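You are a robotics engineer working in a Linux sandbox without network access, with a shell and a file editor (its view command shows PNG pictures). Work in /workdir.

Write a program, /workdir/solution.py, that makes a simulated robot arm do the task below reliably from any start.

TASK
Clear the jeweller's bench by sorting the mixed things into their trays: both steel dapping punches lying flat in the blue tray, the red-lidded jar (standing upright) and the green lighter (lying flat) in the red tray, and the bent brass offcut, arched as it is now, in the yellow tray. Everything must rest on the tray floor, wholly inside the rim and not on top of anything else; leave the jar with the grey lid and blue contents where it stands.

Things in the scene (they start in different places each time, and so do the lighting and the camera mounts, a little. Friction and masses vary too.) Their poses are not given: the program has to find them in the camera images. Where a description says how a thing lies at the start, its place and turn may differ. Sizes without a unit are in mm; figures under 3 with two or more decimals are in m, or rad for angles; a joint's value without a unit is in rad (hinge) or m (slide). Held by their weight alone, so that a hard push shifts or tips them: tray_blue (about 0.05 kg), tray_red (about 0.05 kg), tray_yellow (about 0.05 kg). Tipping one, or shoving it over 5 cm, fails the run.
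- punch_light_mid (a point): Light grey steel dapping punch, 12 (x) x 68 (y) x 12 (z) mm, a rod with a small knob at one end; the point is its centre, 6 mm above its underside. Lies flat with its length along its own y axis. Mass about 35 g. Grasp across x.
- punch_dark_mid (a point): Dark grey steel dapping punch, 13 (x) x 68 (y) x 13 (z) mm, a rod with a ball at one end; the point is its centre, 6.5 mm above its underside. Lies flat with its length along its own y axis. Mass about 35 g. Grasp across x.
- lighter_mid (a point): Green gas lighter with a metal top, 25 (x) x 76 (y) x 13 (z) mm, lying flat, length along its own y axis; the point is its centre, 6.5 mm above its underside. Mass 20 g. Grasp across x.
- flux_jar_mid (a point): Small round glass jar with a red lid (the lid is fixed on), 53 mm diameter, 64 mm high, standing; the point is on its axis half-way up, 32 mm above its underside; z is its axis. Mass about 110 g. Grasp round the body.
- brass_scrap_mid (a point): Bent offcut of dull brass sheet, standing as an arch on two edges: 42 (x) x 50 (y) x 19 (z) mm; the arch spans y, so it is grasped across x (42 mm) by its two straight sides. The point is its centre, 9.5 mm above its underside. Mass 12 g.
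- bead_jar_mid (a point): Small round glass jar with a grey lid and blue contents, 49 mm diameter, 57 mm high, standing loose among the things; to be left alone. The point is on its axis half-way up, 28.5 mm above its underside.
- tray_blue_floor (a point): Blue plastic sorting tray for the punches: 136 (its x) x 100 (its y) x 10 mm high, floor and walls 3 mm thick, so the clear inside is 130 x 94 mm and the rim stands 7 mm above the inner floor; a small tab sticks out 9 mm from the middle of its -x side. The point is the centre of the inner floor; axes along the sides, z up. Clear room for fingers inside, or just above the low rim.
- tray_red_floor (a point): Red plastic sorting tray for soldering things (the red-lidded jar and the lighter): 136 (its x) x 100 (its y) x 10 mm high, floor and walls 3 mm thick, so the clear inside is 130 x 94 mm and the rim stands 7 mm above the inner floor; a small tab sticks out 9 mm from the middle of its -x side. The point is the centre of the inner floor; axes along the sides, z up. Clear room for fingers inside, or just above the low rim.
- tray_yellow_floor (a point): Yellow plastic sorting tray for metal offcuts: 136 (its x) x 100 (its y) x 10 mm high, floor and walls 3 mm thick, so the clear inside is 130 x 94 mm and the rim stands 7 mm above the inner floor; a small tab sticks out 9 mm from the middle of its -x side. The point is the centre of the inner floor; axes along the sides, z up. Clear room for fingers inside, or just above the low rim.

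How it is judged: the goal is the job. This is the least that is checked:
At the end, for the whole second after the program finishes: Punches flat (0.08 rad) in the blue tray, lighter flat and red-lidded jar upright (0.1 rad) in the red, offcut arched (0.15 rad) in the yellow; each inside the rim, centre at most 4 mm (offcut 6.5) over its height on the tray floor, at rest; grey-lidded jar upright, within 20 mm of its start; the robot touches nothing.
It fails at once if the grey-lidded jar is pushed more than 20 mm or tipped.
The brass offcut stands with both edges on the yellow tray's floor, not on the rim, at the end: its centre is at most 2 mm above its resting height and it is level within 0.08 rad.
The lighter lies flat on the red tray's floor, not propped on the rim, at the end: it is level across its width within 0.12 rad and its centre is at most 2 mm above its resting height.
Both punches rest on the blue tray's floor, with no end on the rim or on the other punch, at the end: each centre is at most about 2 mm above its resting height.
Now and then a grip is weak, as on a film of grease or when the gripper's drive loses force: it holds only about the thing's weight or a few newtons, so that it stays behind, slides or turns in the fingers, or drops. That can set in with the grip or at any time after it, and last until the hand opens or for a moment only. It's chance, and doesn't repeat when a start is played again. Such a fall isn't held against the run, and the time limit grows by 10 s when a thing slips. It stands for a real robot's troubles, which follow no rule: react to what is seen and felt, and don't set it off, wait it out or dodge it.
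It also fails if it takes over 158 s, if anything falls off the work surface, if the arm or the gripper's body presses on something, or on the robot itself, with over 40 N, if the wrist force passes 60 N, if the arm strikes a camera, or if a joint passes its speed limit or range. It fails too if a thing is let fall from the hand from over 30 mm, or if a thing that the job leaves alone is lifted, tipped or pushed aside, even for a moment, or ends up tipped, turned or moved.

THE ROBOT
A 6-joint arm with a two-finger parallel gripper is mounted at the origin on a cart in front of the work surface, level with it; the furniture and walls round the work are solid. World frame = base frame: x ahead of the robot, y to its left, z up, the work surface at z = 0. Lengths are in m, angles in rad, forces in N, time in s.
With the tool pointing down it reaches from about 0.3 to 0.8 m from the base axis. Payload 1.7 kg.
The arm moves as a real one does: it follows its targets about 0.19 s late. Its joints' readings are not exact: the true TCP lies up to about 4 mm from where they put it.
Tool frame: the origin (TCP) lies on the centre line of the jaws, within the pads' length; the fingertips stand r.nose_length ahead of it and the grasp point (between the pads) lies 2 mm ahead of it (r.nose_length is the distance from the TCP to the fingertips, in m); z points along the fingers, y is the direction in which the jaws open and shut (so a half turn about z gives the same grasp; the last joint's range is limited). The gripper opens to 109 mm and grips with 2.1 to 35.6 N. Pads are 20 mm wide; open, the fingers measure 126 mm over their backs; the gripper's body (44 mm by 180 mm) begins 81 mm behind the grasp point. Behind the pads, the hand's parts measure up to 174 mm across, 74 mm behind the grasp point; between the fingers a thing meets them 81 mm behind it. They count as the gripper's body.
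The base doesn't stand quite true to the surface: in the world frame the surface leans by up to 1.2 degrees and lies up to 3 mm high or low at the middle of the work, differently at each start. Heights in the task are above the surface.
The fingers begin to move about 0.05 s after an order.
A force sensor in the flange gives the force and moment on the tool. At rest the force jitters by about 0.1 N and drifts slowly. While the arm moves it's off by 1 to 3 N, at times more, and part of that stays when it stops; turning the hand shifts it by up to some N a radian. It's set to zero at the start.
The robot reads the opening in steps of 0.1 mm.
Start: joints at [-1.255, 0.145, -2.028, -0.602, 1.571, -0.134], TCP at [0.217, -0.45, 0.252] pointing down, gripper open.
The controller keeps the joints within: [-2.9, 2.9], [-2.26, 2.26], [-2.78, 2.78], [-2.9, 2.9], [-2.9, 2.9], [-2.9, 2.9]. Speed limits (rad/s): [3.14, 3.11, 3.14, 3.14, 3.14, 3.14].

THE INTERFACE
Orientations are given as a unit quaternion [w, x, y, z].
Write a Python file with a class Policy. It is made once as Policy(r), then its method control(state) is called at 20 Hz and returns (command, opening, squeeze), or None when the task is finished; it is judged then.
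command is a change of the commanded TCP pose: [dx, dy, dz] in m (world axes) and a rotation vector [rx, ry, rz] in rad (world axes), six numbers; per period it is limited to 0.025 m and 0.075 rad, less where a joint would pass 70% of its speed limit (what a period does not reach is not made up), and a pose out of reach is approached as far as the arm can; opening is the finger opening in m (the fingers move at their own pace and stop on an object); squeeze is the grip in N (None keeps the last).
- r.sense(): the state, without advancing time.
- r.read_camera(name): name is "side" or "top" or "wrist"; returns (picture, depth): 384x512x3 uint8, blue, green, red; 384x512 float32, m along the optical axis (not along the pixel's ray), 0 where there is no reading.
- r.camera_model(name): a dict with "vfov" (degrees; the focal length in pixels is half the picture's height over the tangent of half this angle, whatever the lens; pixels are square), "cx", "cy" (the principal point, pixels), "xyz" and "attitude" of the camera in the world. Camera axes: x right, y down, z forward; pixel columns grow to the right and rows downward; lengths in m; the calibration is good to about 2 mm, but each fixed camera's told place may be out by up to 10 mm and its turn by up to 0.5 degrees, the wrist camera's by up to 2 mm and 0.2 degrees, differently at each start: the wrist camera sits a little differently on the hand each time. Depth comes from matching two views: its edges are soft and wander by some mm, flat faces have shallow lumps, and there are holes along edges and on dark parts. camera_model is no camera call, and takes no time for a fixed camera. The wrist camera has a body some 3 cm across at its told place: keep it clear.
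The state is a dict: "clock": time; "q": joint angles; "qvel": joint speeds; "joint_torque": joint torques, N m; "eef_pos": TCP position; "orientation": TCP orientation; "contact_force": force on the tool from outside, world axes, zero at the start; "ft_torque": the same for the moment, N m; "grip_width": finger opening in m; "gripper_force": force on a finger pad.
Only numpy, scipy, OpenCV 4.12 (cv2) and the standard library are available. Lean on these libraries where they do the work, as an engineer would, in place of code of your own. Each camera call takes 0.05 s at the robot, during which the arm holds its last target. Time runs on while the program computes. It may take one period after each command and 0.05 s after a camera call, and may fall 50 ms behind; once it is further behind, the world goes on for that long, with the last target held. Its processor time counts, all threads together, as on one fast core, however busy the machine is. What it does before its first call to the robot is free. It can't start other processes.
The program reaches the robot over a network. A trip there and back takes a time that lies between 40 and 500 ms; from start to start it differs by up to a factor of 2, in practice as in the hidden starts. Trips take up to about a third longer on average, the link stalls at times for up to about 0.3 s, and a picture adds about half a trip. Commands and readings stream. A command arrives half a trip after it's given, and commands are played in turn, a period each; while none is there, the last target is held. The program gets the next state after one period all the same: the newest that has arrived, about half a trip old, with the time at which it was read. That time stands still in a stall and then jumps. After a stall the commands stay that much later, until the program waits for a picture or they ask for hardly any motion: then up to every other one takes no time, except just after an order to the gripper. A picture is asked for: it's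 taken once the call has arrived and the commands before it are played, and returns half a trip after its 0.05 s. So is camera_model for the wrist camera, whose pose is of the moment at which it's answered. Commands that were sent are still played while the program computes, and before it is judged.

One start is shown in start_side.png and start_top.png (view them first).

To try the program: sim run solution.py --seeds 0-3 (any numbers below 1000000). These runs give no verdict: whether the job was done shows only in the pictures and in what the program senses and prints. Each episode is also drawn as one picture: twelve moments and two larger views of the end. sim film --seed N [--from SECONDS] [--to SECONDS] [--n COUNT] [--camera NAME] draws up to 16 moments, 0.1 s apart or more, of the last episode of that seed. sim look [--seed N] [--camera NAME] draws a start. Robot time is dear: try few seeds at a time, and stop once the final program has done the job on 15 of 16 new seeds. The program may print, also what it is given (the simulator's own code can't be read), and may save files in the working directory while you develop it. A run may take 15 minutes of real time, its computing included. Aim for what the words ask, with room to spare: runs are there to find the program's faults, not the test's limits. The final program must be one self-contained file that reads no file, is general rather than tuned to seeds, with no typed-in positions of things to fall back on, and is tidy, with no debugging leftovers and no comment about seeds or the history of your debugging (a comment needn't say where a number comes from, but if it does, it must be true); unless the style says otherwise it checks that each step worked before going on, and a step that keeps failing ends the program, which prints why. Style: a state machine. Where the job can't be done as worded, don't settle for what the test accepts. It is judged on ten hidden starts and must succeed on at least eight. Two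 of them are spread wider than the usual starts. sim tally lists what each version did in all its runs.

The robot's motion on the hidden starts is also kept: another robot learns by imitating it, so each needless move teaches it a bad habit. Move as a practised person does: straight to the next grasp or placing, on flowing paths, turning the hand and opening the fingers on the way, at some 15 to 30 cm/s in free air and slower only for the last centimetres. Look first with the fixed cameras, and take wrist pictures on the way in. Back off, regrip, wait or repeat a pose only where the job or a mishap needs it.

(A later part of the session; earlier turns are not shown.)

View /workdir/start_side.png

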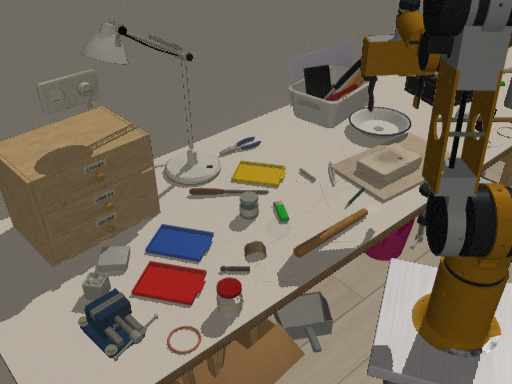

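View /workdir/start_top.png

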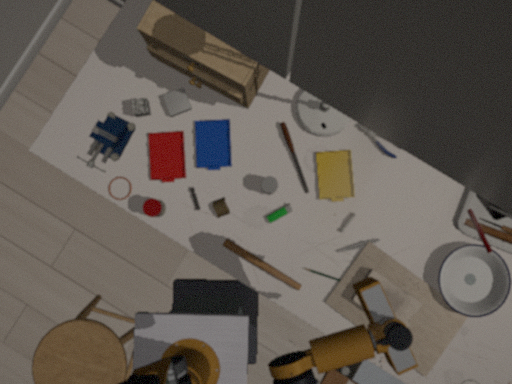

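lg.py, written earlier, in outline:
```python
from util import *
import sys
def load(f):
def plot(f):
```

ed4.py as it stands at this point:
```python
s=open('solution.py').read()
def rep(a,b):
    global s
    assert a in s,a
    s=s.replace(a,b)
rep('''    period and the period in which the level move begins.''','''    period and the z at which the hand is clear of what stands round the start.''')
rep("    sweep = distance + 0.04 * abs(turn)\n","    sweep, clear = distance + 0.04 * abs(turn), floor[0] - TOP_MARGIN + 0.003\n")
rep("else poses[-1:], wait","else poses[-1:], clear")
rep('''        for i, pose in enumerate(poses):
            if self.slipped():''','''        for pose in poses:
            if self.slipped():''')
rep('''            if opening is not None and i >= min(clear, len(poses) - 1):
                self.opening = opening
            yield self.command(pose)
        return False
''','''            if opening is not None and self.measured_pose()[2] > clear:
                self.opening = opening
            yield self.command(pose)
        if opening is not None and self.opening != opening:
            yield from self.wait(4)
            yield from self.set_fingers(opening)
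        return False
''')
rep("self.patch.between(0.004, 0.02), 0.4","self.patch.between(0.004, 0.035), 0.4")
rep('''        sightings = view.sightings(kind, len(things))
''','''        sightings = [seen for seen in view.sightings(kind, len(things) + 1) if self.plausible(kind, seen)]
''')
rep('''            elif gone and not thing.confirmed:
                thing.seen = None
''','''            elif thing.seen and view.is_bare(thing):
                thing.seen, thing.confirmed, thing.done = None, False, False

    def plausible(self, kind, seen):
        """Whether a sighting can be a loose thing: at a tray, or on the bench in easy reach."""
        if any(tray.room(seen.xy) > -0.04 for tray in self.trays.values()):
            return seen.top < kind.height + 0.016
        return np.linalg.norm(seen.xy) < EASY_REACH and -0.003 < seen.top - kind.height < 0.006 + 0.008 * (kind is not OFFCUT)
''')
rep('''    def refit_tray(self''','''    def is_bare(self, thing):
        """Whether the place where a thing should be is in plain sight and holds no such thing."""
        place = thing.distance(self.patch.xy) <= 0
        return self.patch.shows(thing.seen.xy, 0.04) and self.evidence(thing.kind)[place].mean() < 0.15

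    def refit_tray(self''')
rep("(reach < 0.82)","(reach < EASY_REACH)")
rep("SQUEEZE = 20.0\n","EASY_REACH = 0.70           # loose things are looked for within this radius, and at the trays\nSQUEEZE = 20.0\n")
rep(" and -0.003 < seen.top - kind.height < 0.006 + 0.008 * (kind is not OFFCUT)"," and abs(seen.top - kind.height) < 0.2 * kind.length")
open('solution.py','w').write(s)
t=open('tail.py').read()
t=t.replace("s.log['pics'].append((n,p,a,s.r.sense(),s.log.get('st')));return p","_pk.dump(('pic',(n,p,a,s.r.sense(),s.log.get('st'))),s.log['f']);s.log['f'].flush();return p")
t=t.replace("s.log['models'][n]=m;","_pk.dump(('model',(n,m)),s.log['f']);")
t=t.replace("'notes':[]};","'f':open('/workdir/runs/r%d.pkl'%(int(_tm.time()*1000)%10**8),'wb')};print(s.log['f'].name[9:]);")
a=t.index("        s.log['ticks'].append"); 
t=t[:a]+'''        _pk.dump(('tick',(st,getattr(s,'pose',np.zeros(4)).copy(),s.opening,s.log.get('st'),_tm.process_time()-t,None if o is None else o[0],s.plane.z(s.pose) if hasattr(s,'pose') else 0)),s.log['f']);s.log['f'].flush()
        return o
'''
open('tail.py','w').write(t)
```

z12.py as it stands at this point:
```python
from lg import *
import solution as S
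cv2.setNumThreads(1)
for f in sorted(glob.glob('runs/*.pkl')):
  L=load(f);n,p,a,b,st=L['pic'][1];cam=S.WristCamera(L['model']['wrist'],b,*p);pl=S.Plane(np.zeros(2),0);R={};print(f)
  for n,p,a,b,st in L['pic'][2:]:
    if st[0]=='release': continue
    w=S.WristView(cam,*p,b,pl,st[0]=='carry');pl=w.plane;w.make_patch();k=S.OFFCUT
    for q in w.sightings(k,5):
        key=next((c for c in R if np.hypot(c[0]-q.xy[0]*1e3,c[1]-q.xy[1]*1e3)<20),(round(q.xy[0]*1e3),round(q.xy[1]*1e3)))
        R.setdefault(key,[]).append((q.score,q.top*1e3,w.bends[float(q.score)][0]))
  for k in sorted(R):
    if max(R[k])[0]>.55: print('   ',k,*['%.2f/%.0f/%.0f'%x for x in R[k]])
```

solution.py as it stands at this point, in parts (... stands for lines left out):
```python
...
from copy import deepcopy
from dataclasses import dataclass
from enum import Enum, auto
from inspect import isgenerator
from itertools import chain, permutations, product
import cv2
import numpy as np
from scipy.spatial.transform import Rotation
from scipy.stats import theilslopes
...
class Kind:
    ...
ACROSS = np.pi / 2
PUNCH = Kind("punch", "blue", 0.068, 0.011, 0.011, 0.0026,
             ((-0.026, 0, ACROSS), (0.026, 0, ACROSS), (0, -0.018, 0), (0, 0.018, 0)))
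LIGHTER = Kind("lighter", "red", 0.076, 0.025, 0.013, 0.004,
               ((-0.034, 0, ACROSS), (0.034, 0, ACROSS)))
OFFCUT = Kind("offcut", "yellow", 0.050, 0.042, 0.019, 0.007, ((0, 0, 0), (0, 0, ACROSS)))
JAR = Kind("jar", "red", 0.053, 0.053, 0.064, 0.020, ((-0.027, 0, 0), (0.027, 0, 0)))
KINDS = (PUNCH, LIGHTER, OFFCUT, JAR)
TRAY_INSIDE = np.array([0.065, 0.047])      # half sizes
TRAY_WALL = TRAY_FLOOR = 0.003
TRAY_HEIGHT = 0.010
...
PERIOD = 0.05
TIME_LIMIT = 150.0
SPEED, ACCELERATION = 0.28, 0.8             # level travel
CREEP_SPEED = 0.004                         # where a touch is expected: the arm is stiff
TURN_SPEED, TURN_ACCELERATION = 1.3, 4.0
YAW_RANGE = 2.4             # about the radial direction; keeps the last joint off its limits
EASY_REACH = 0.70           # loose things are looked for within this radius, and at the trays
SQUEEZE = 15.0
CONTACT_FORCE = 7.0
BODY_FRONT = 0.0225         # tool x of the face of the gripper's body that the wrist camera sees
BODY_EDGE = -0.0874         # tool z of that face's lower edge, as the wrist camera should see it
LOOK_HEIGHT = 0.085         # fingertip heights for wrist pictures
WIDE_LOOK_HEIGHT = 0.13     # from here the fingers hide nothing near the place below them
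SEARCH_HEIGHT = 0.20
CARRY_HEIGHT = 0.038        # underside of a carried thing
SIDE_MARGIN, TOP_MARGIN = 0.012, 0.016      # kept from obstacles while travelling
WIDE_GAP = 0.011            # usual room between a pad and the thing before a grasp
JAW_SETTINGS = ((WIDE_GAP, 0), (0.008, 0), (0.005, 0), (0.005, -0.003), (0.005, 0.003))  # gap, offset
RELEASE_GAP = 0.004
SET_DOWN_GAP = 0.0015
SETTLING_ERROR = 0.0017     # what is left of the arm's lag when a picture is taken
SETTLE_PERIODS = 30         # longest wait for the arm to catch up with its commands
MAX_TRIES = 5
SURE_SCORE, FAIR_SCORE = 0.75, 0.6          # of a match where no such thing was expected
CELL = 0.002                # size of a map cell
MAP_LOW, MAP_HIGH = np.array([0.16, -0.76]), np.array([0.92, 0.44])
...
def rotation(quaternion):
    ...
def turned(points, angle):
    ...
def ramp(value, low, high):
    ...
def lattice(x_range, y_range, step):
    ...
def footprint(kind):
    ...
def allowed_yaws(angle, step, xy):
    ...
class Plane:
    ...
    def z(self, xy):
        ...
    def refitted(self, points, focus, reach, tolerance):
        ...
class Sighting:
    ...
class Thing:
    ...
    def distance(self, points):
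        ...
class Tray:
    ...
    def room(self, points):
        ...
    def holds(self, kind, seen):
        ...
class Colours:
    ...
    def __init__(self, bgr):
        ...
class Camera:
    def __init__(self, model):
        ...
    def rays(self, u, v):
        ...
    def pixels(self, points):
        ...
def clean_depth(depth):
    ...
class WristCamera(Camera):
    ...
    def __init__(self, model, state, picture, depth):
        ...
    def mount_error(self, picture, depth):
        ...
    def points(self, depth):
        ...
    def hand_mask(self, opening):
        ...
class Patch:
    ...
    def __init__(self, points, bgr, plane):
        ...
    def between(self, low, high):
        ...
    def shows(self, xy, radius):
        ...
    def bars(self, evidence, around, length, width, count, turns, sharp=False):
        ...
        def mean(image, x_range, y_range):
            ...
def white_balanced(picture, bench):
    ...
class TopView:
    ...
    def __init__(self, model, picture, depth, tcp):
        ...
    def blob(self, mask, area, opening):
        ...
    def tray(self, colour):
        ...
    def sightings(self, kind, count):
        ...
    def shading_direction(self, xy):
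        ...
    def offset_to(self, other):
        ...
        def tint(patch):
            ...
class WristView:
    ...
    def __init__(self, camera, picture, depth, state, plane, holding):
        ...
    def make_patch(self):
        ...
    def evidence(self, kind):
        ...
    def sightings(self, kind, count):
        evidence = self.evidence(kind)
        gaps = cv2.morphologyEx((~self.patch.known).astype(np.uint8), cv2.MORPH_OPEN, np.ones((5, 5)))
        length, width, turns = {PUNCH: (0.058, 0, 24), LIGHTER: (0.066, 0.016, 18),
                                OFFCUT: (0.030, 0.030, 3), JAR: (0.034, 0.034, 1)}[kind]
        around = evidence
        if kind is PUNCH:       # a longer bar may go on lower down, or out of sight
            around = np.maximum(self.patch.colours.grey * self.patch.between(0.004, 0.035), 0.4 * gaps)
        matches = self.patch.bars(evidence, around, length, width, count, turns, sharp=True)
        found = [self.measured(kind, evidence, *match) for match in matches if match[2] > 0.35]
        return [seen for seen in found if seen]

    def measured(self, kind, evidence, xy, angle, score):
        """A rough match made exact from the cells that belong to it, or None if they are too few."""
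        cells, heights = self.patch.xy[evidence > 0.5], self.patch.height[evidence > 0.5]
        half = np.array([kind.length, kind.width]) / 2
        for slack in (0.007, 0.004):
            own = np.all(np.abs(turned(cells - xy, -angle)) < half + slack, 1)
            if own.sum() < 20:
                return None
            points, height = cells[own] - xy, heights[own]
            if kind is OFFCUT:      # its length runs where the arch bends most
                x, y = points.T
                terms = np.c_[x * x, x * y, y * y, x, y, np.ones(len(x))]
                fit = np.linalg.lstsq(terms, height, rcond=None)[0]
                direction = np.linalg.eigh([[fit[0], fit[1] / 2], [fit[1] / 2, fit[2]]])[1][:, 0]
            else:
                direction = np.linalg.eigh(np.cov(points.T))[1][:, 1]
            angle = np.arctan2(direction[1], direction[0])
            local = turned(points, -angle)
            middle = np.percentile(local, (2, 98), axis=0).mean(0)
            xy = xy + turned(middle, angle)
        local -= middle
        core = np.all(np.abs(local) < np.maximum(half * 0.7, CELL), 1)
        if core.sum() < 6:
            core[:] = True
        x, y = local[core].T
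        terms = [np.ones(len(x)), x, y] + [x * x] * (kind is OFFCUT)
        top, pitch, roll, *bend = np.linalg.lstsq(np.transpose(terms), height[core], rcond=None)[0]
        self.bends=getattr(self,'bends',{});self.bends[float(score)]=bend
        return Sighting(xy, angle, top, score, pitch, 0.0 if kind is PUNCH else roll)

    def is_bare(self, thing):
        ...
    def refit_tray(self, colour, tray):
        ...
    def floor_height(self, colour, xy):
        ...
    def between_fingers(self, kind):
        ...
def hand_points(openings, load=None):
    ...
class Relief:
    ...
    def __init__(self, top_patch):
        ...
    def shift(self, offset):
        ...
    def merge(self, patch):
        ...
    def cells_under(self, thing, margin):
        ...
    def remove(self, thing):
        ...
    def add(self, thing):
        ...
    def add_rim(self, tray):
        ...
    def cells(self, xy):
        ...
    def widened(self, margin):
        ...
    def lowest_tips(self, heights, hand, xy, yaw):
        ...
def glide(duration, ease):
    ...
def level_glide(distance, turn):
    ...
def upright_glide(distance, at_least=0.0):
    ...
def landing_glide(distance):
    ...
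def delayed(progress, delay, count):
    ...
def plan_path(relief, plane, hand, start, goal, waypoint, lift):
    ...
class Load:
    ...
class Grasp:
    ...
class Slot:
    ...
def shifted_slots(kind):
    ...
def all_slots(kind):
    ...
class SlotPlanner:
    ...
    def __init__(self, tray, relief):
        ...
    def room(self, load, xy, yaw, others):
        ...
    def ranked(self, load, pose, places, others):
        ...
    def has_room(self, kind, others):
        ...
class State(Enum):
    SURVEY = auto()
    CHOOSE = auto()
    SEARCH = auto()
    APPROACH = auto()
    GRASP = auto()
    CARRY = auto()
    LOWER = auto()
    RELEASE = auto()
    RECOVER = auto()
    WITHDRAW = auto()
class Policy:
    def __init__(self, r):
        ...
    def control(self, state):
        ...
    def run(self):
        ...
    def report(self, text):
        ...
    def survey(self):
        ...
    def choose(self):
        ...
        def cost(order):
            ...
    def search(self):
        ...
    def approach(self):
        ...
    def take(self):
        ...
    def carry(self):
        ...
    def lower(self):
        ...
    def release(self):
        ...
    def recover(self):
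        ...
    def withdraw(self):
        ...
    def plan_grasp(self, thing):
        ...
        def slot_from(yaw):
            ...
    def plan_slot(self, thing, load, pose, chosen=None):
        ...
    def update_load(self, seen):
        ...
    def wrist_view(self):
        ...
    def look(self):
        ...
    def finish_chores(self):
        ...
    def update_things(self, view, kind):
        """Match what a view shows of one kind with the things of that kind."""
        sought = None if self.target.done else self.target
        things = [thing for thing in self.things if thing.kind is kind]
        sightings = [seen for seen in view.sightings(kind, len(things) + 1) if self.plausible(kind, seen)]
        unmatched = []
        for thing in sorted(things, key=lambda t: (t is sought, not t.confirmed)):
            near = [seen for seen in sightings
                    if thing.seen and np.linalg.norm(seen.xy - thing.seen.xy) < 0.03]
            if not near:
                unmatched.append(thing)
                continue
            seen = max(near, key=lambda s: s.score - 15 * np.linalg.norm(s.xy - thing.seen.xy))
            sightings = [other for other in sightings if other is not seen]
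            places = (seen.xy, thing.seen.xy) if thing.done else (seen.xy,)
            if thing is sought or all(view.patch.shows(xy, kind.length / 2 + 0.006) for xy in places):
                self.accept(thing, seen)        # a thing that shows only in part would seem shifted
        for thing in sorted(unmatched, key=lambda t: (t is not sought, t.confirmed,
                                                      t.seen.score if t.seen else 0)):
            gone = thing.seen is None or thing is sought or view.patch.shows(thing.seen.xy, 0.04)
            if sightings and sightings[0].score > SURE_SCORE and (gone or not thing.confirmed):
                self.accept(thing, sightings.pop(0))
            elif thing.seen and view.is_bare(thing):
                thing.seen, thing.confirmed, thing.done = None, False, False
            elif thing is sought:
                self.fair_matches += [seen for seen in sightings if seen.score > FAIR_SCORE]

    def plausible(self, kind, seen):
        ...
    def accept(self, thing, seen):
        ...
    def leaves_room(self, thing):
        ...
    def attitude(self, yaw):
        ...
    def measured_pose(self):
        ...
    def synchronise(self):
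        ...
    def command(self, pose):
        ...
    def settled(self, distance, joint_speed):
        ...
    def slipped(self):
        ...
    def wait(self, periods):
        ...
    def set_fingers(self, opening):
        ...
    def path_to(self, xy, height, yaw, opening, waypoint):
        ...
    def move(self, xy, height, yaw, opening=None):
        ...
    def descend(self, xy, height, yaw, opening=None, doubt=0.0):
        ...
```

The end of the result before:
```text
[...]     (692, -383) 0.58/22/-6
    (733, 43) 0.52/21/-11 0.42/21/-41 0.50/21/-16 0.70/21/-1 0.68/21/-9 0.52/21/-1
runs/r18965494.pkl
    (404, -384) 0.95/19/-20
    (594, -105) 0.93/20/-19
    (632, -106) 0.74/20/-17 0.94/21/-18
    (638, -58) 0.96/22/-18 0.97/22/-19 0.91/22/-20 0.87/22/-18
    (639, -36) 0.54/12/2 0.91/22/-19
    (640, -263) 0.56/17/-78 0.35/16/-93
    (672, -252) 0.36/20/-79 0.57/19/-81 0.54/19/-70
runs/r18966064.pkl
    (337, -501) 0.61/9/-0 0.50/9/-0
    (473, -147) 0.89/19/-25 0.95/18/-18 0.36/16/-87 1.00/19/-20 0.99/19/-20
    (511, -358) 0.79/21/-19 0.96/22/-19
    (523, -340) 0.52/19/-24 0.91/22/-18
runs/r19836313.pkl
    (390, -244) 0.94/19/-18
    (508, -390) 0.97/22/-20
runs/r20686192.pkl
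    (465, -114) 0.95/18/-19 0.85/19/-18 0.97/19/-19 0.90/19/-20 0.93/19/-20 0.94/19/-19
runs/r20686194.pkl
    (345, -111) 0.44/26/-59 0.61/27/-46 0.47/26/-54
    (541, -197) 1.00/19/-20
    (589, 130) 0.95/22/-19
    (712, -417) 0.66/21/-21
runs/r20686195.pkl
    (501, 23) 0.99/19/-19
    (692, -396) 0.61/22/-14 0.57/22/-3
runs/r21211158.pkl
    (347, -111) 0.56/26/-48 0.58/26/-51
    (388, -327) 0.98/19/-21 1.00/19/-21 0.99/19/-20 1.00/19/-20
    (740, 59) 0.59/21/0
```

```bash
cd /workdir; export OMP_NUM_THREADS=1 OPENBLAS_NUM_THREADS=1
python - <<'E'
s=open('solution.py').read()
def rep(a,b):
    global s
    assert s.count(a)==1,a
    s=s.replace(a,b)
rep("""        self.bends=getattr(self,'bends',{});self.bends[float(score)]=bend
""","""        if kind is OFFCUT and not 0.25 < -bend[0] * half[0] ** 2 / kind.height < 1.35:
            return None         # a block or a rod, not the arch
""")
rep("or None if they are too few.","or None if they don't bear it out.")
rep("""        matches = self.patch.bars(evidence, around, length, width, count, turns, sharp=True)
""","""        matches = self.patch.bars(evidence, around, length, width, count + 2, turns, sharp=True)
""")
rep("view.sightings(kind, len(things) + 1)","view.sightings(kind, len(things))")
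open('solution.py','w').write(s)
E
cat > z13.py <<'E'
from lg import *
import solution as S, sol_c as O
cv2.setNumThreads(1)
yy,xx=np.mgrid[:384,:512]
def haze(im,a,c,s):
    w=(a*np.exp(-((xx-c[0])**2+(yy-c[1])**2)/2/s/s))[...,None];white=np.percentile(im[60:300,100:400].reshape(-1,3),70,axis=0)
    return (im*(1-w)+w*white).astype(np.uint8)
def ang(a,b): return abs((a-b+np.pi/2)%np.pi-np.pi/2)
K={k.name:i for i,k in enumerate(S.KINDS)}
for f in sorted(glob.glob('runs/*.pkl'))[3:]:
  L=load(f);n,p,a,b,st=L['pic'][1];cam=S.WristCamera(L['model']['wrist'],b,*p);pl=S.Plane(np.zeros(2),0);print(f)
  for n,p,a,b,st in L['pic'][2:]:
    k=S.KINDS[K[st[1].split()[-1]]];o=[];ref=None
    for M,al in ((O,0),(S,0),(S,.45),(S,.6)):
        w=M.WristView(cam,haze(p[0],al,(260,200),55),p[1],b,pl,st[0]=='carry');kk=M.KINDS[K[k.name]]
        if st[0] in('carry','release'): q=w.between_fingers(kk)
        else:
            w.make_patch();q=[x for x in w.sightings(kk,2) if np.linalg.norm(x.xy-b['eef_pos'][:2])<.04];q=q[0] if q else None
        if q is None: o.append('   ---              ');continue
        ref=ref or q
        o.append('%.2f d%4.1f a%.2f t%4.1f'%(q.score,np.linalg.norm(q.xy-ref.xy)*1e3,0 if k is S.JAR else ang(q.angle,ref.angle),(q.top-ref.top)*1e3))
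    pl=w.plane;print('  %-8s %-8s'%(st[0],k.name),' | '.join(o))
E
python z13.py
```

```bash
cd /workdir; export OMP_NUM_THREADS=1 OPENBLAS_NUM_THREADS=1; cat > t3.py <<'E'
from lg import *
import solution as S, sol_c as O
cv2.setNumThreads(1)
D=[]
for f in sorted(glob.glob('data/*.pkl')):
    d=pickle.load(open(f,'rb'));D.append((d['top_m'],*d['top'],d['s0']['eef_pos']))
for f in sorted(glob.glob('runs/*.pkl'))[4:]:
    L=load(f);D.append((L['model']['top'],*L['pic'][0][1],L['pic'][0][2]['eef_pos']))
def items(M,d,a):
    im=(d[1]*(1-a)+a*np.percentile(d[1][130:250,130:380].reshape(-1,3),70,axis=0)).astype(np.uint8)
    v=M.TopView(d[0],im,*d[2:]);return [[v.tray(c)] for c in('blue','red','yellow')]+[v.sightings(k,2 if k is M.PUNCH else 1) for k in M.KINDS]
for d in D:
    ref=items(O,d,0);o=''
    for M,a in((S,0),(S,.25),(O,.25)):
        o+=' |'
        for r,n in zip(ref,items(M,d,a)):
            for q in r: o+=' %3.0f'%min([np.linalg.norm(q.xy-x.xy)*1e3 for x in n if x]+[999])
    print(o)
E
python t3.py
```

```text
runs/r18966064.pkl
  approach punch    0.98 d 0.0 a0.00 t 0.0 | 0.98 d 0.0 a0.00 t 0.0 | 0.98 d 0.0 a0.00 t 0.0 | 0.98 d 0.0 a0.00 t 0.0
  carry    punch       ---               |    ---               |    ---               |    ---              
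  approach punch    0.82 d 0.0 a0.00 t 0.0 | 0.82 d 0.0 a0.00 t 0.0 | 0.79 d 0.2 a0.01 t 0.0 | 0.75 d 0.2 a0.00 t-0.0
  search   punch       ---               |    ---               |    ---               | 0.44 d 0.0 a0.00 t 0.0
  approach lighter  0.93 d 0.0 a0.00 t 0.0 | 0.93 d 0.0 a0.00 t 0.0 | 0.93 d 0.1 a0.00 t-0.0 | 0.89 d 0.3 a0.00 t 0.0
  approach lighter  0.95 d 0.0 a0.00 t 0.0 | 0.95 d 0.0 a0.00 t 0.0 | 0.95 d 0.0 a0.00 t 0.0 | 0.95 d 0.0 a0.00 t 0.0
  carry    lighter  1.00 d 0.0 a0.00 t 0.0 | 1.00 d 0.0 a0.00 t 0.0 | 1.00 d 0.0 a0.00 t 0.0 | 1.00 d 0.0 a0.00 t 0.0
  approach lighter  0.96 d 0.0 a0.00 t 0.0 | 0.96 d 0.0 a0.00 t-0.0 | 0.96 d 0.2 a0.00 t-0.0 | 0.96 d 0.3 a0.00 t-0.0
  approach offcut   0.98 d 0.0 a0.00 t 0.0 | 0.99 d 0.3 a0.02 t 0.0 | 0.99 d 0.3 a0.02 t 0.0 | 0.99 d 0.3 a0.02 t 0.0
  carry    offcut   1.00 d 0.0 a0.00 t 0.0 | 1.00 d 0.0 a0.00 t 0.0 | 1.00 d 0.0 a0.00 t 0.0 | 1.00 d 0.0 a0.00 t 0.0
  approach offcut   0.91 d 0.0 a0.00 t 0.0 | 0.91 d 0.0 a0.00 t 0.0 | 0.91 d 0.0 a0.00 t 0.0 | 0.91 d 0.0 a0.00 t 0.0
  approach jar      0.95 d 0.0 a0.00 t 0.0 | 0.95 d 0.0 a0.00 t 0.0 | 0.90 d 0.4 a0.00 t-0.0 | 0.62 d 7.9 a0.00 t-0.0
  approach jar         ---               |    ---               |    ---               |    ---              
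  carry    jar      1.00 d 0.0 a0.00 t 0.0 | 1.00 d 2.0 a0.00 t 0.0 | 1.00 d 0.0 a0.00 t 0.0 | 1.00 d 0.0 a0.00 t-0.0
  release  jar      1.00 d 0.0 a0.00 t 0.0 | 1.00 d 0.0 a0.00 t 0.0 | 1.00 d 0.0 a0.00 t 0.0 | 1.00 d 0.0 a0.00 t-0.0
  approach punch    0.97 d 0.0 a0.00 t 0.0 | 0.97 d 0.0 a0.00 t 0.0 | 0.97 d 0.0 a0.00 t 0.0 | 0.97 d 0.0 a0.00 t 0.0
  carry    punch    1.00 d 0.0 a0.00 t 0.0 | 1.00 d 0.0 a0.00 t 0.0 | 1.00 d 0.0 a0.00 t 0.0 | 1.00 d 0.0 a0.00 t 0.0
  release  punch    1.00 d 0.0 a0.00 t 0.0 | 1.00 d 0.0 a0.00 t 0.0 | 1.00 d 0.0 a0.00 t-0.0 | 1.00 d 0.0 a0.00 t-0.0
  withdraw punch    0.96 d 0.0 a0.00 t 0.0 | 0.96 d 0.0 a0.00 t 0.0 | 0.89 d 0.2 a0.00 t-0.0 | 0.84 d 0.2 a0.01 t-0.0
runs/r19836313.pkl
  approach offcut   0.93 d 0.0 a0.00 t 0.0 | 0.94 d 0.1 a0.02 t 0.0 | 0.94 d 0.1 a0.02 t 0.0 | 0.94 d 0.1 a0.02 t 0.0
  carry    offcut   1.00 d 0.0 a0.00 t 0.0 | 1.00 d 0.0 a0.00 t 0.0 | 1.00 d 0.0 a0.00 t 0.0 | 1.00 d 0.0 a0.00 t 0.0
  release  offcut   1.00 d 0.0 a0.00 t 0.0 | 1.00 d 0.0 a0.00 t 0.0 | 1.00 d 0.0 a0.00 t 0.0 | 1.00 d 0.0 a0.00 t-0.0
  approach punch    0.95 d 0.0 a0.00 t 0.0 | 0.95 d 0.0 a0.00 t 0.0 | 0.95 d 0.0 a0.00 t 0.0 | 0.95 d 0.0 a0.00 t 0.0
  carry    punch    1.00 d 0.0 a0.00 t 0.0 | 1.00 d 0.0 a0.00 t 0.0 | 1.00 d 0.0 a0.00 t-0.0 | 1.00 d 0.0 a0.00 t 0.0
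  release  punch    1.00 d 0.0 a0.00 t 0.0 | 1.00 d 0.0 a0.00 t 0.0 | 1.00 d 0.0 a0.00 t-0.0 | 1.00 d 0.0 a0.00 t-0.0
  approach lighter  0.95 d 0.0 a0.00 t 0.0 | 0.95 d 0.0 a0.00 t 0.0 | 0.95 d 0.1 a0.00 t-0.0 | 0.89 d 0.0 a0.00 t 0.0
  carry    lighter  1.00 d 0.0 a0.00 t 0.0 | 1.00 d 0.0 a0.00 t 0.0 | 1.00 d 0.0 a0.00 t 0.0 | 1.00 d 0.0 a0.00 t 0.0
  release  lighter  1.00 d 0.0 a0.00 t 0.0 | 1.00 d 0.0 a0.00 t 0.0 | 1.00 d 0.0 a0.00 t-0.0 | 1.00 d 0.0 a0.00 t-0.0
  approach jar      0.96 d 0.0 a0.00 t 0.0 | 0.96 d 0.0 a0.00 t 0.0 | 0.95 d 0.0 a0.00 t 0.0 | 0.79 d 0.1 a0.00 t 0.0
  carry    jar      1.00 d 0.0 a0.00 t 0.0 | 1.00 d 2.0 a0.00 t 0.0 | 1.00 d 0.0 a0.00 t-0.0 | 1.00 d 0.0 a0.00 t-0.0
  release  jar      1.00 d 0.0 a0.00 t 0.0 | 1.00 d 0.0 a0.00 t-0.0 | 1.00 d 0.0 a0.00 t 0.0 | 1.00 d 0.0 a0.00 t 0.0
  search   punch       ---               |    ---               |    ---               |    ---              
  search   punch       ---               |    ---               |    ---               |    ---              
  search   punch       ---               |    ---               |    ---               |    ---              
  search   punch       ---               |    ---               |    ---               |    ---              
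runs/r20686192.pkl
  approach jar      0.97 d 0.0 a0.00 t 0.0 | 0.97 d 0.0 a0.00 t 0.0 | 0.97 d 0.0 a0.00 t 0.0 | 0.59 d 0.7 a0.00 t 0.0
  carry    jar      1.00 d 0.0 a0.00 t 0.0 | 1.00 d 0.0 a0.00 t 0.0 | 1.00 d 0.0 a0.00 t 0.0 | 1.00 d 2.0 a0.00 t 0.0
  release  jar      1.00 d 0.0 a0.00 t 0.0 | 1.00 d 0.0 a0.00 t 0.0 | 1.00 d 0.0 a0.00 t 0.0 | 1.00 d 0.0 a0.00 t 0.0
  approach lighter  0.93 d 0.0 a0.00 t 0.0 | 0.93 d 0.0 a0.00 t 0.0 | 0.93 d 0.1 a0.00 t-0.0 | 0.81 d 0.0 a0.00 t-0.0
  carry    lighter  1.00 d 0.0 a0.00 t 0.0 | 1.00 d 0.0 a0.00 t 0.0 | 1.00 d 0.0 a0.00 t-0.0 | 1.00 d 0.0 a0.00 t-0.0
  release  lighter  1.00 d 0.0 a0.00 t 0.0 | 1.00 d 0.0 a0.00 t 0.0 | 1.00 d 0.0 a0.00 t 0.0 | 1.00 d 0.0 a0.00 t 0.0
  approach punch    1.00 d 0.0 a0.00 t 0.0 | 1.00 d 0.0 a0.00 t 0.0 | 1.00 d 0.0 a0.00 t 0.0 | 1.00 d 0.0 a0.00 t 0.0
  carry    punch    1.00 d 0.0 a0.00 t 0.0 | 1.00 d 0.0 a0.00 t 0.0 | 1.00 d 0.0 a0.00 t-0.0 | 1.00 d 0.0 a0.00 t-0.0
  release  punch    1.00 d 0.0 a0.00 t 0.0 | 1.00 d 0.0 a0.00 t 0.0 | 1.00 d 2.0 a0.00 t-0.0 | 1.00 d 2.0 a0.00 t-0.0
  approach punch    0.99 d 0.0 a0.00 t 0.0 | 0.99 d 0.0 a0.00 t 0.0 | 0.99 d 0.0 a0.00 t-0.0 | 0.99 d 0.0 a0.00 t-0.0
  approach punch    0.98 d 0.0 a0.00 t 0.0 | 0.98 d 0.0 a0.00 t 0.0 | 0.98 d 0.0 a0.00 t 0.0 | 0.98 d 0.0 a0.00 t 0.0
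  carry    punch    1.00 d 0.0 a0.00 t 0.0 | 1.00 d 0.0 a0.00 t 0.0 | 1.00 d 0.0 a0.00 t 0.0 | 1.00 d 0.0 a0.00 t 0.0
  release  punch    1.00 d 0.0 a0.00 t 0.0 | 1.00 d 0.0 a0.00 t 0.0 | 1.00 d 0.0 a0.00 t-0.0 | 1.00 d 0.0 a0.00 t-0.0
  approach offcut   0.88 d 0.0 a0.00 t 0.0 | 0.94 d 0.3 a0.01 t-0.0 | 0.94 d 0.3 a0.01 t-0.0 | 0.94 d 0.3 a0.01 t-0.0
  carry    offcut   1.00 d 0.0 a0.00 t 0.0 | 1.00 d 0.0 a0.00 t 0.0 | 1.00 d 0.0 a0.00 t 0.0 | 1.00 d 0.0 a0.00 t 0.0
  release  offcut   1.00 d 0.0 a0.00 t 0.0 | 1.00 d 0.0 a0.00 t 0.0 | 1.00 d 0.0 a0.00 t 0.0 | 1.00 d 0.0 a0.00 t 0.0
  approach lighter  0.94 d 0.0 a0.00 t 0.0 | 0.94 d 0.0 a0.00 t 0.0 | 0.96 d 0.9 a0.01 t 0.0 | 0.92 d 0.9 a0.01 t 0.0
  withdraw lighter  0.93 d 0.0 a0.00 t 0.0 | 0.93 d 0.0 a0.00 t 0.0 | 0.95 d 0.8 a0.00 t 0.0 | 0.91 d 0.7 a0.00 t 0.0
runs/r20686194.pkl
  approach offcut   1.00 d 0.0 a0.00 t 0.0 | 1.00 d 0.0 a0.00 t-0.0 | 1.00 d 0.0 a0.00 t-0.0 | 1.00 d 0.0 a0.00 t-0.0
  carry    offcut   1.00 d 0.0 a0.00 t 0.0 | 1.00 d 0.0 a0.00 t 0.0 | 1.00 d 0.0 a0.00 t-0.0 | 1.00 d 0.0 a0.00 t-0.0
  release  offcut   1.00 d 0.0 a0.00 t 0.0 | 1.00 d 0.0 a0.00 t 0.0 | 1.00 d 0.0 a0.00 t 0.0 | 1.00 d 0.0 a0.00 t 0.0
  approach lighter  0.99 d 0.0 a0.00 t 0.0 | 0.99 d 0.0 a0.00 t 0.0 | 0.99 d 0.0 a0.00 t 0.0 | 0.99 d 0.0 a0.00 t 0.0
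  carry    lighter  1.00 d 0.0 a0.00 t 0.0 | 1.00 d 0.0 a0.00 t 0.0 | 1.00 d 0.0 a0.00 t-0.0 | 1.00 d 0.0 a0.00 t-0.0
  release  lighter  1.00 d 0.0 a0.00 t 0.0 | 1.00 d 0.0 a0.00 t 0.0 | 1.00 d 0.0 a0.00 t-0.0 | 1.00 d 0.0 a0.00 t-0.0
  approach punch    0.99 d 0.0 a0.00 t 0.0 | 0.99 d 0.0 a0.00 t 0.0 | 0.99 d 0.0 a0.00 t 0.0 | 0.99 d 0.0 a0.00 t 0.0
  carry    punch    1.00 d 0.0 a0.00 t 0.0 | 1.00 d 0.0 a0.00 t 0.0 | 1.00 d 0.0 a0.00 t 0.0 | 1.00 d 0.0 a0.00 t-0.0
  release  punch    1.00 d 0.0 a0.00 t 0.0 | 1.00 d 0.0 a0.00 t 0.0 | 1.00 d 0.0 a0.00 t-0.0 | 1.00 d 0.0 a0.00 t-0.0
  approach jar      0.90 d 0.0 a0.00 t 0.0 | 0.90 d 0.0 a0.00 t 0.0 | 0.90 d 0.0 a0.00 t 0.0 | 0.89 d 0.0 a0.00 t 0.0
  carry    jar      1.00 d 0.0 a0.00 t 0.0 | 1.00 d 0.0 a0.00 t-0.0 | 1.00 d 0.0 a0.00 t-0.0 | 1.00 d 0.0 a0.00 t 0.0
  release  jar      1.00 d 0.0 a0.00 t 0.0 | 1.00 d 0.0 a0.00 t-0.0 | 1.00 d 0.0 a0.00 t-0.0 | 1.00 d 0.0 a0.00 t 0.0
  approach lighter  0.98 d 0.0 a0.00 t 0.0 | 0.98 d 0.0 a0.00 t 0.0 | 0.99 d 0.2 a0.01 t 0.0 | 0.99 d 0.3 a0.01 t-0.0
  approach punch    1.00 d 0.0 a0.00 t 0.0 | 1.00 d 0.0 a0.00 t 0.0 | 1.00 d 0.0 a0.00 t-0.0 | 1.00 d 0.0 a0.00 t-0.0
  carry    punch    1.00 d 0.0 a0.00 t 0.0 | 1.00 d 0.0 a0.00 t 0.0 | 1.00 d 0.0 a0.00 t 0.0 | 1.00 d 0.0 a0.00 t 0.0
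  release  punch    1.00 d 0.0 a0.00 t 0.0 | 1.00 d 0.0 a0.00 t 0.0 | 1.00 d 0.0 a0.00 t-0.0 | 1.00 d 0.0 a0.00 t 0.0
  withdraw punch    0.96 d 0.0 a0.00 t 0.0 | 0.96 d 0.0 a0.00 t 0.0 | 0.96 d 0.5 a0.01 t-0.1 | 0.80 d 1.1 a0.01 t-0.1
runs/r20686195.pkl
  approach punch    0.99 d 0.0 a0.00 t 0.0 | 0.99 d 0.0 a0.00 t 0.0 | 0.99 d 0.0 a0.00 t 0.0 | 0.99 d 0.0 a0.00 t-0.0
  carry    punch    1.00 d 0.0 a0.00 t 0.0 | 1.00 d 0.0 a0.00 t 0.0 | 1.00 d 0.0 a0.00 t 0.0 | 1.00 d 0.0 a0.00 t 0.0
  release  punch    1.00 d 0.0 a0.00 t 0.0 | 1.00 d 0.0 a0.00 t 0.0 | 1.00 d 0.0 a0.00 t 0.0 | 1.00 d 0.0 a0.00 t 0.0
  approach offcut   1.00 d 0.0 a0.00 t 0.0 | 0.99 d 0.3 a0.00 t 0.0 | 0.99 d 0.3 a0.00 t 0.0 | 0.99 d 0.3 a0.00 t 0.0
  carry    offcut   1.00 d 0.0 a0.00 t 0.0 | 1.00 d 0.0 a0.00 t 0.0 | 1.00 d 0.0 a0.00 t 0.0 | 1.00 d 0.0 a0.00 t 0.0
  release  offcut   1.00 d 0.0 a0.00 t 0.0 | 1.00 d 0.0 a0.00 t 0.0 | 1.00 d 0.0 a0.00 t 0.0 | 1.00 d 0.0 a0.00 t 0.0
  approach lighter  0.98 d 0.0 a0.00 t 0.0 | 0.98 d 0.0 a0.00 t 0.0 | 0.98 d 0.0 a0.00 t 0.0 | 0.94 d 0.1 a0.00 t-0.0
  carry    lighter  1.00 d 0.0 a0.00 t 0.0 | 1.00 d 0.0 a0.00 t 0.0 | 1.00 d 0.0 a0.00 t 0.0 | 1.00 d 0.0 a0.00 t 0.0
  release  lighter  1.00 d 0.0 a0.00 t 0.0 | 1.00 d 0.0 a0.00 t 0.0 | 1.00 d 0.0 a0.00 t 0.0 | 1.00 d 0.0 a0.00 t 0.0
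  approach punch    0.95 d 0.0 a0.00 t 0.0 | 0.95 d 0.0 a0.00 t 0.0 | 0.95 d 0.0 a0.00 t 0.0 | 0.95 d 0.0 a0.00 t-0.0
  carry    punch    1.00 d 0.0 a0.00 t 0.0 | 1.00 d 0.0 a0.00 t 0.0 | 1.00 d 0.0 a0.00 t-0.0 | 1.00 d 0.0 a0.00 t 0.0
  release  punch    1.00 d 0.0 a0.00 t 0.0 | 1.00 d 0.0 a0.00 t 0.0 | 1.00 d 0.0 a0.00 t 0.0 | 1.00 d 0.0 a0.00 t-0.0
  approach jar      0.92 d 0.0 a0.00 t 0.0 | 0.91 d 0.3 a0.00 t-0.0 | 0.92 d 0.0 a0.00 t 0.0 | 0.91 d 0.4 a0.00 t-0.0
  carry    jar      1.00 d 0.0 a0.00 t 0.0 | 1.00 d 0.0 a0.00 t-0.0 | 1.00 d 0.0 a0.00 t 0.0 | 1.00 d 0.0 a0.00 t 0.0
  release  jar      1.00 d 0.0 a0.00 t 0.0 | 1.00 d 0.0 a0.00 t 0.0 | 1.00 d 0.0 a0.00 t 0.0 | 1.00 d 0.0 a0.00 t 0.0
  withdraw jar      0.94 d 0.0 a0.00 t 0.0 | 0.94 d 0.0 a0.00 t 0.0 | 0.94 d 0.0 a0.00 t 0.0 | 0.95 d 0.1 a0.00 t 0.0
runs/r21211158.pkl
  approach offcut      ---               | 0.98 d 0.0 a0.00 t 0.0 | 0.98 d 0.0 a0.00 t 0.0 | 0.98 d 0.0 a0.00 t 0.0
  approach lighter  0.93 d 0.0 a0.00 t 0.0 | 0.95 d 0.1 a0.00 t 0.0 | 0.68 d 0.1 a0.00 t-0.0 | 0.40 d22.1 a0.07 t-0.1
  carry    lighter  1.00 d 0.0 a0.00 t 0.0 | 1.00 d 0.0 a0.00 t 0.0 | 1.00 d 0.0 a0.00 t 0.0 | 1.00 d 0.0 a0.00 t 0.0
  release  lighter  1.00 d 0.0 a0.00 t 0.0 | 1.00 d 0.0 a0.00 t-0.0 | 1.00 d 0.0 a0.00 t 0.0 | 1.00 d 0.0 a0.00 t-0.0
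  approach punch    1.00 d 0.0 a0.00 t 0.0 | 1.00 d 0.0 a0.00 t 0.0 | 1.00 d 0.0 a0.00 t 0.0 | 1.00 d 0.0 a0.00 t 0.0
  carry    punch    1.00 d 0.0 a0.00 t 0.0 | 1.00 d 0.0 a0.00 t 0.0 | 1.00 d 0.0 a0.00 t-0.0 | 1.00 d 0.0 a0.00 t-0.0
  release  punch    1.00 d 0.0 a0.00 t 0.0 | 1.00 d 0.0 a0.00 t 0.0 | 1.00 d 0.0 a0.00 t-0.0 | 1.00 d 0.0 a0.00 t-0.0
  approach jar      0.58 d 0.0 a0.00 t 0.0 | 0.90 d 6.3 a0.00 t-0.0 | 0.64 d 0.1 a0.00 t-0.0 | 0.37 d 3.5 a0.00 t 0.0
  carry    jar      1.00 d 0.0 a0.00 t 0.0 | 1.00 d 2.0 a0.00 t-0.0 | 1.00 d 0.0 a0.00 t 0.0 | 1.00 d 2.0 a0.00 t-0.0
  release  jar      1.00 d 0.0 a0.00 t 0.0 | 1.00 d 0.0 a0.00 t-0.0 | 1.00 d 0.0 a0.00 t-0.0 | 1.00 d 0.0 a0.00 t-0.0
  approach punch    0.99 d 0.0 a0.00 t 0.0 | 0.99 d 0.0 a0.00 t 0.0 | 0.99 d 0.0 a0.00 t 0.0 | 0.99 d 0.0 a0.00 t 0.0
  carry    punch    1.00 d 0.0 a0.00 t 0.0 | 1.00 d 0.0 a0.00 t 0.0 | 1.00 d 0.0 a0.00 t 0.0 | 1.00 d 0.0 a0.00 t 0.0
  release  punch    1.00 d 0.0 a0.00 t 0.0 | 1.00 d 0.0 a0.00 t 0.0 | 1.00 d 0.0 a0.00 t 0.0 | 1.00 d 0.0 a0.00 t 0.0
  approach offcut      ---               | 0.99 d 0.0 a0.00 t 0.0 | 0.99 d 0.0 a0.00 t-0.0 | 0.99 d 0.0 a0.00 t-0.0
  search   offcut      ---               | 1.00 d 0.0 a0.00 t 0.0 | 1.00 d 0.0 a0.00 t 0.0 | 1.00 d 0.0 a0.00 t 0.0
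  search   offcut      ---               |    ---               |    ---               |    ---              
  search   offcut      ---               |    ---               |    ---               |    ---
```

```text
 |   0   0   0   0   0   6   0   2 |   0   0   0   0   0   0   0   1 |   1   1   1   0   0   0   0   1
 |   1   1   0   0   0   0   0   0 |   0   0   0   0   0   0   0   0 |   0   2   0   0   0   0   0   1
 |   0   1   0   0   0   0   0   1 |   1   1   0   0   0   0   0   0 |   1   0   0   0   0   0   0   1
 |   1   0   0   0   0   0   0   2 |   0   0   0   3 273   0   4   1 |   0   2   0   3 273   0   4 999
 |   0   0   2   0   0   0   0   2 |   1   1   1   0   0   0   4   2 |   1   1   2   0   0   0   4   1
 |   1   0   1   0   0   0   0   1 |   0   0   1   0 110   0   4   1 |   0   0   1   0 110   0   4   1
 |   0   0   0   0   0   0   0   2 |   0   1   0   0 102   0   0   2 |   0   1   1   0 102   0   0   0
 |   1   1   0   0   0   0   0   2 |   0   1   0   0   0   0   4   0 |   1   0   0   0   0   0   4   1
 |   1   1   0   0   0   0   0   2 |   0   1   0   0   0   0   0   1 |   0   0   1   0   0   0   0 999
 |   1   1   1   0   0   0   0   2 |   0   0   2   0  44   0 999   1 |   0 999 999   0  44   4 999   1
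 |   1   1   0   0   0   0   0   1 |   1   1   0   0   0   0   4   1 |   2   0   0   0   0   0   4   1
 |   1   1   0   0   0   0   0   1 |   1   1   1   4   0   0   4   1 |   1   2   1   4   0   0   4 999
 |   1   0   1   0   0   0   0   1 |   0   0   1   0   0   0   4   1 |   1   1   0   0   0   0   4   1
 |   0   0   1   0   0   0   0   2 |   0   1   1   4   0   0   0   1 |   1   1   2   4   0   0   0   1
 |   1   0   1   0   0   0   0   1 |   1   1   0  71   0   0   4   1 |   1   1   1  71   0   0   4   1
 |   0   0   1   0   0   0   0   0 |   0   0   1   0   0   0   6   0 |   1   1   1   0   0   0   6   2
 |   1   0   0   0   0   0   0   2 |   0   1   1   0   0   0   0   1 |   0   2   1   0   0   0   0   1
 |   1   1   0   0   0   0   0   2 |   1   1   0   0 194   0   6   2 |   1   1   1   0 194   0   6   1
 |   0   1   1   0   0   0   0   1 |   0   0   0   0   6   0   4   1 |   0   0   0   0   6   0   4   2
 |   0   0   0   0   0   0   0   2 |   0   1   0   0   0   0   4   1 |   1   1   0   0   0   0   4   1
 |   1   0   1   0   0   0   0   1 |   1   1   0 146  23   0   0   1 |   0   1   0 146  23   0   0   1
 |   1   1   1   0   0   0   0   2 |   0   1   0   0   0   0 999   1 |   0   3   1   0   0   0 999 999
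 |   1   1   1   0   0   0   0   3 |   0   0   1   0   0   0   0   2 |   0   1   1   0   0   0   0   1
 |   1   1   0   0   0   0   0   1 |   1   1   1   0   0   0   4   1 |   1   0   0   0   0   0   4   2
 |   0   0   1   0   0   0   0   1 |   0   1   0   0   3   0   0   1 |   1   0   0   0   3   0   0   1
```

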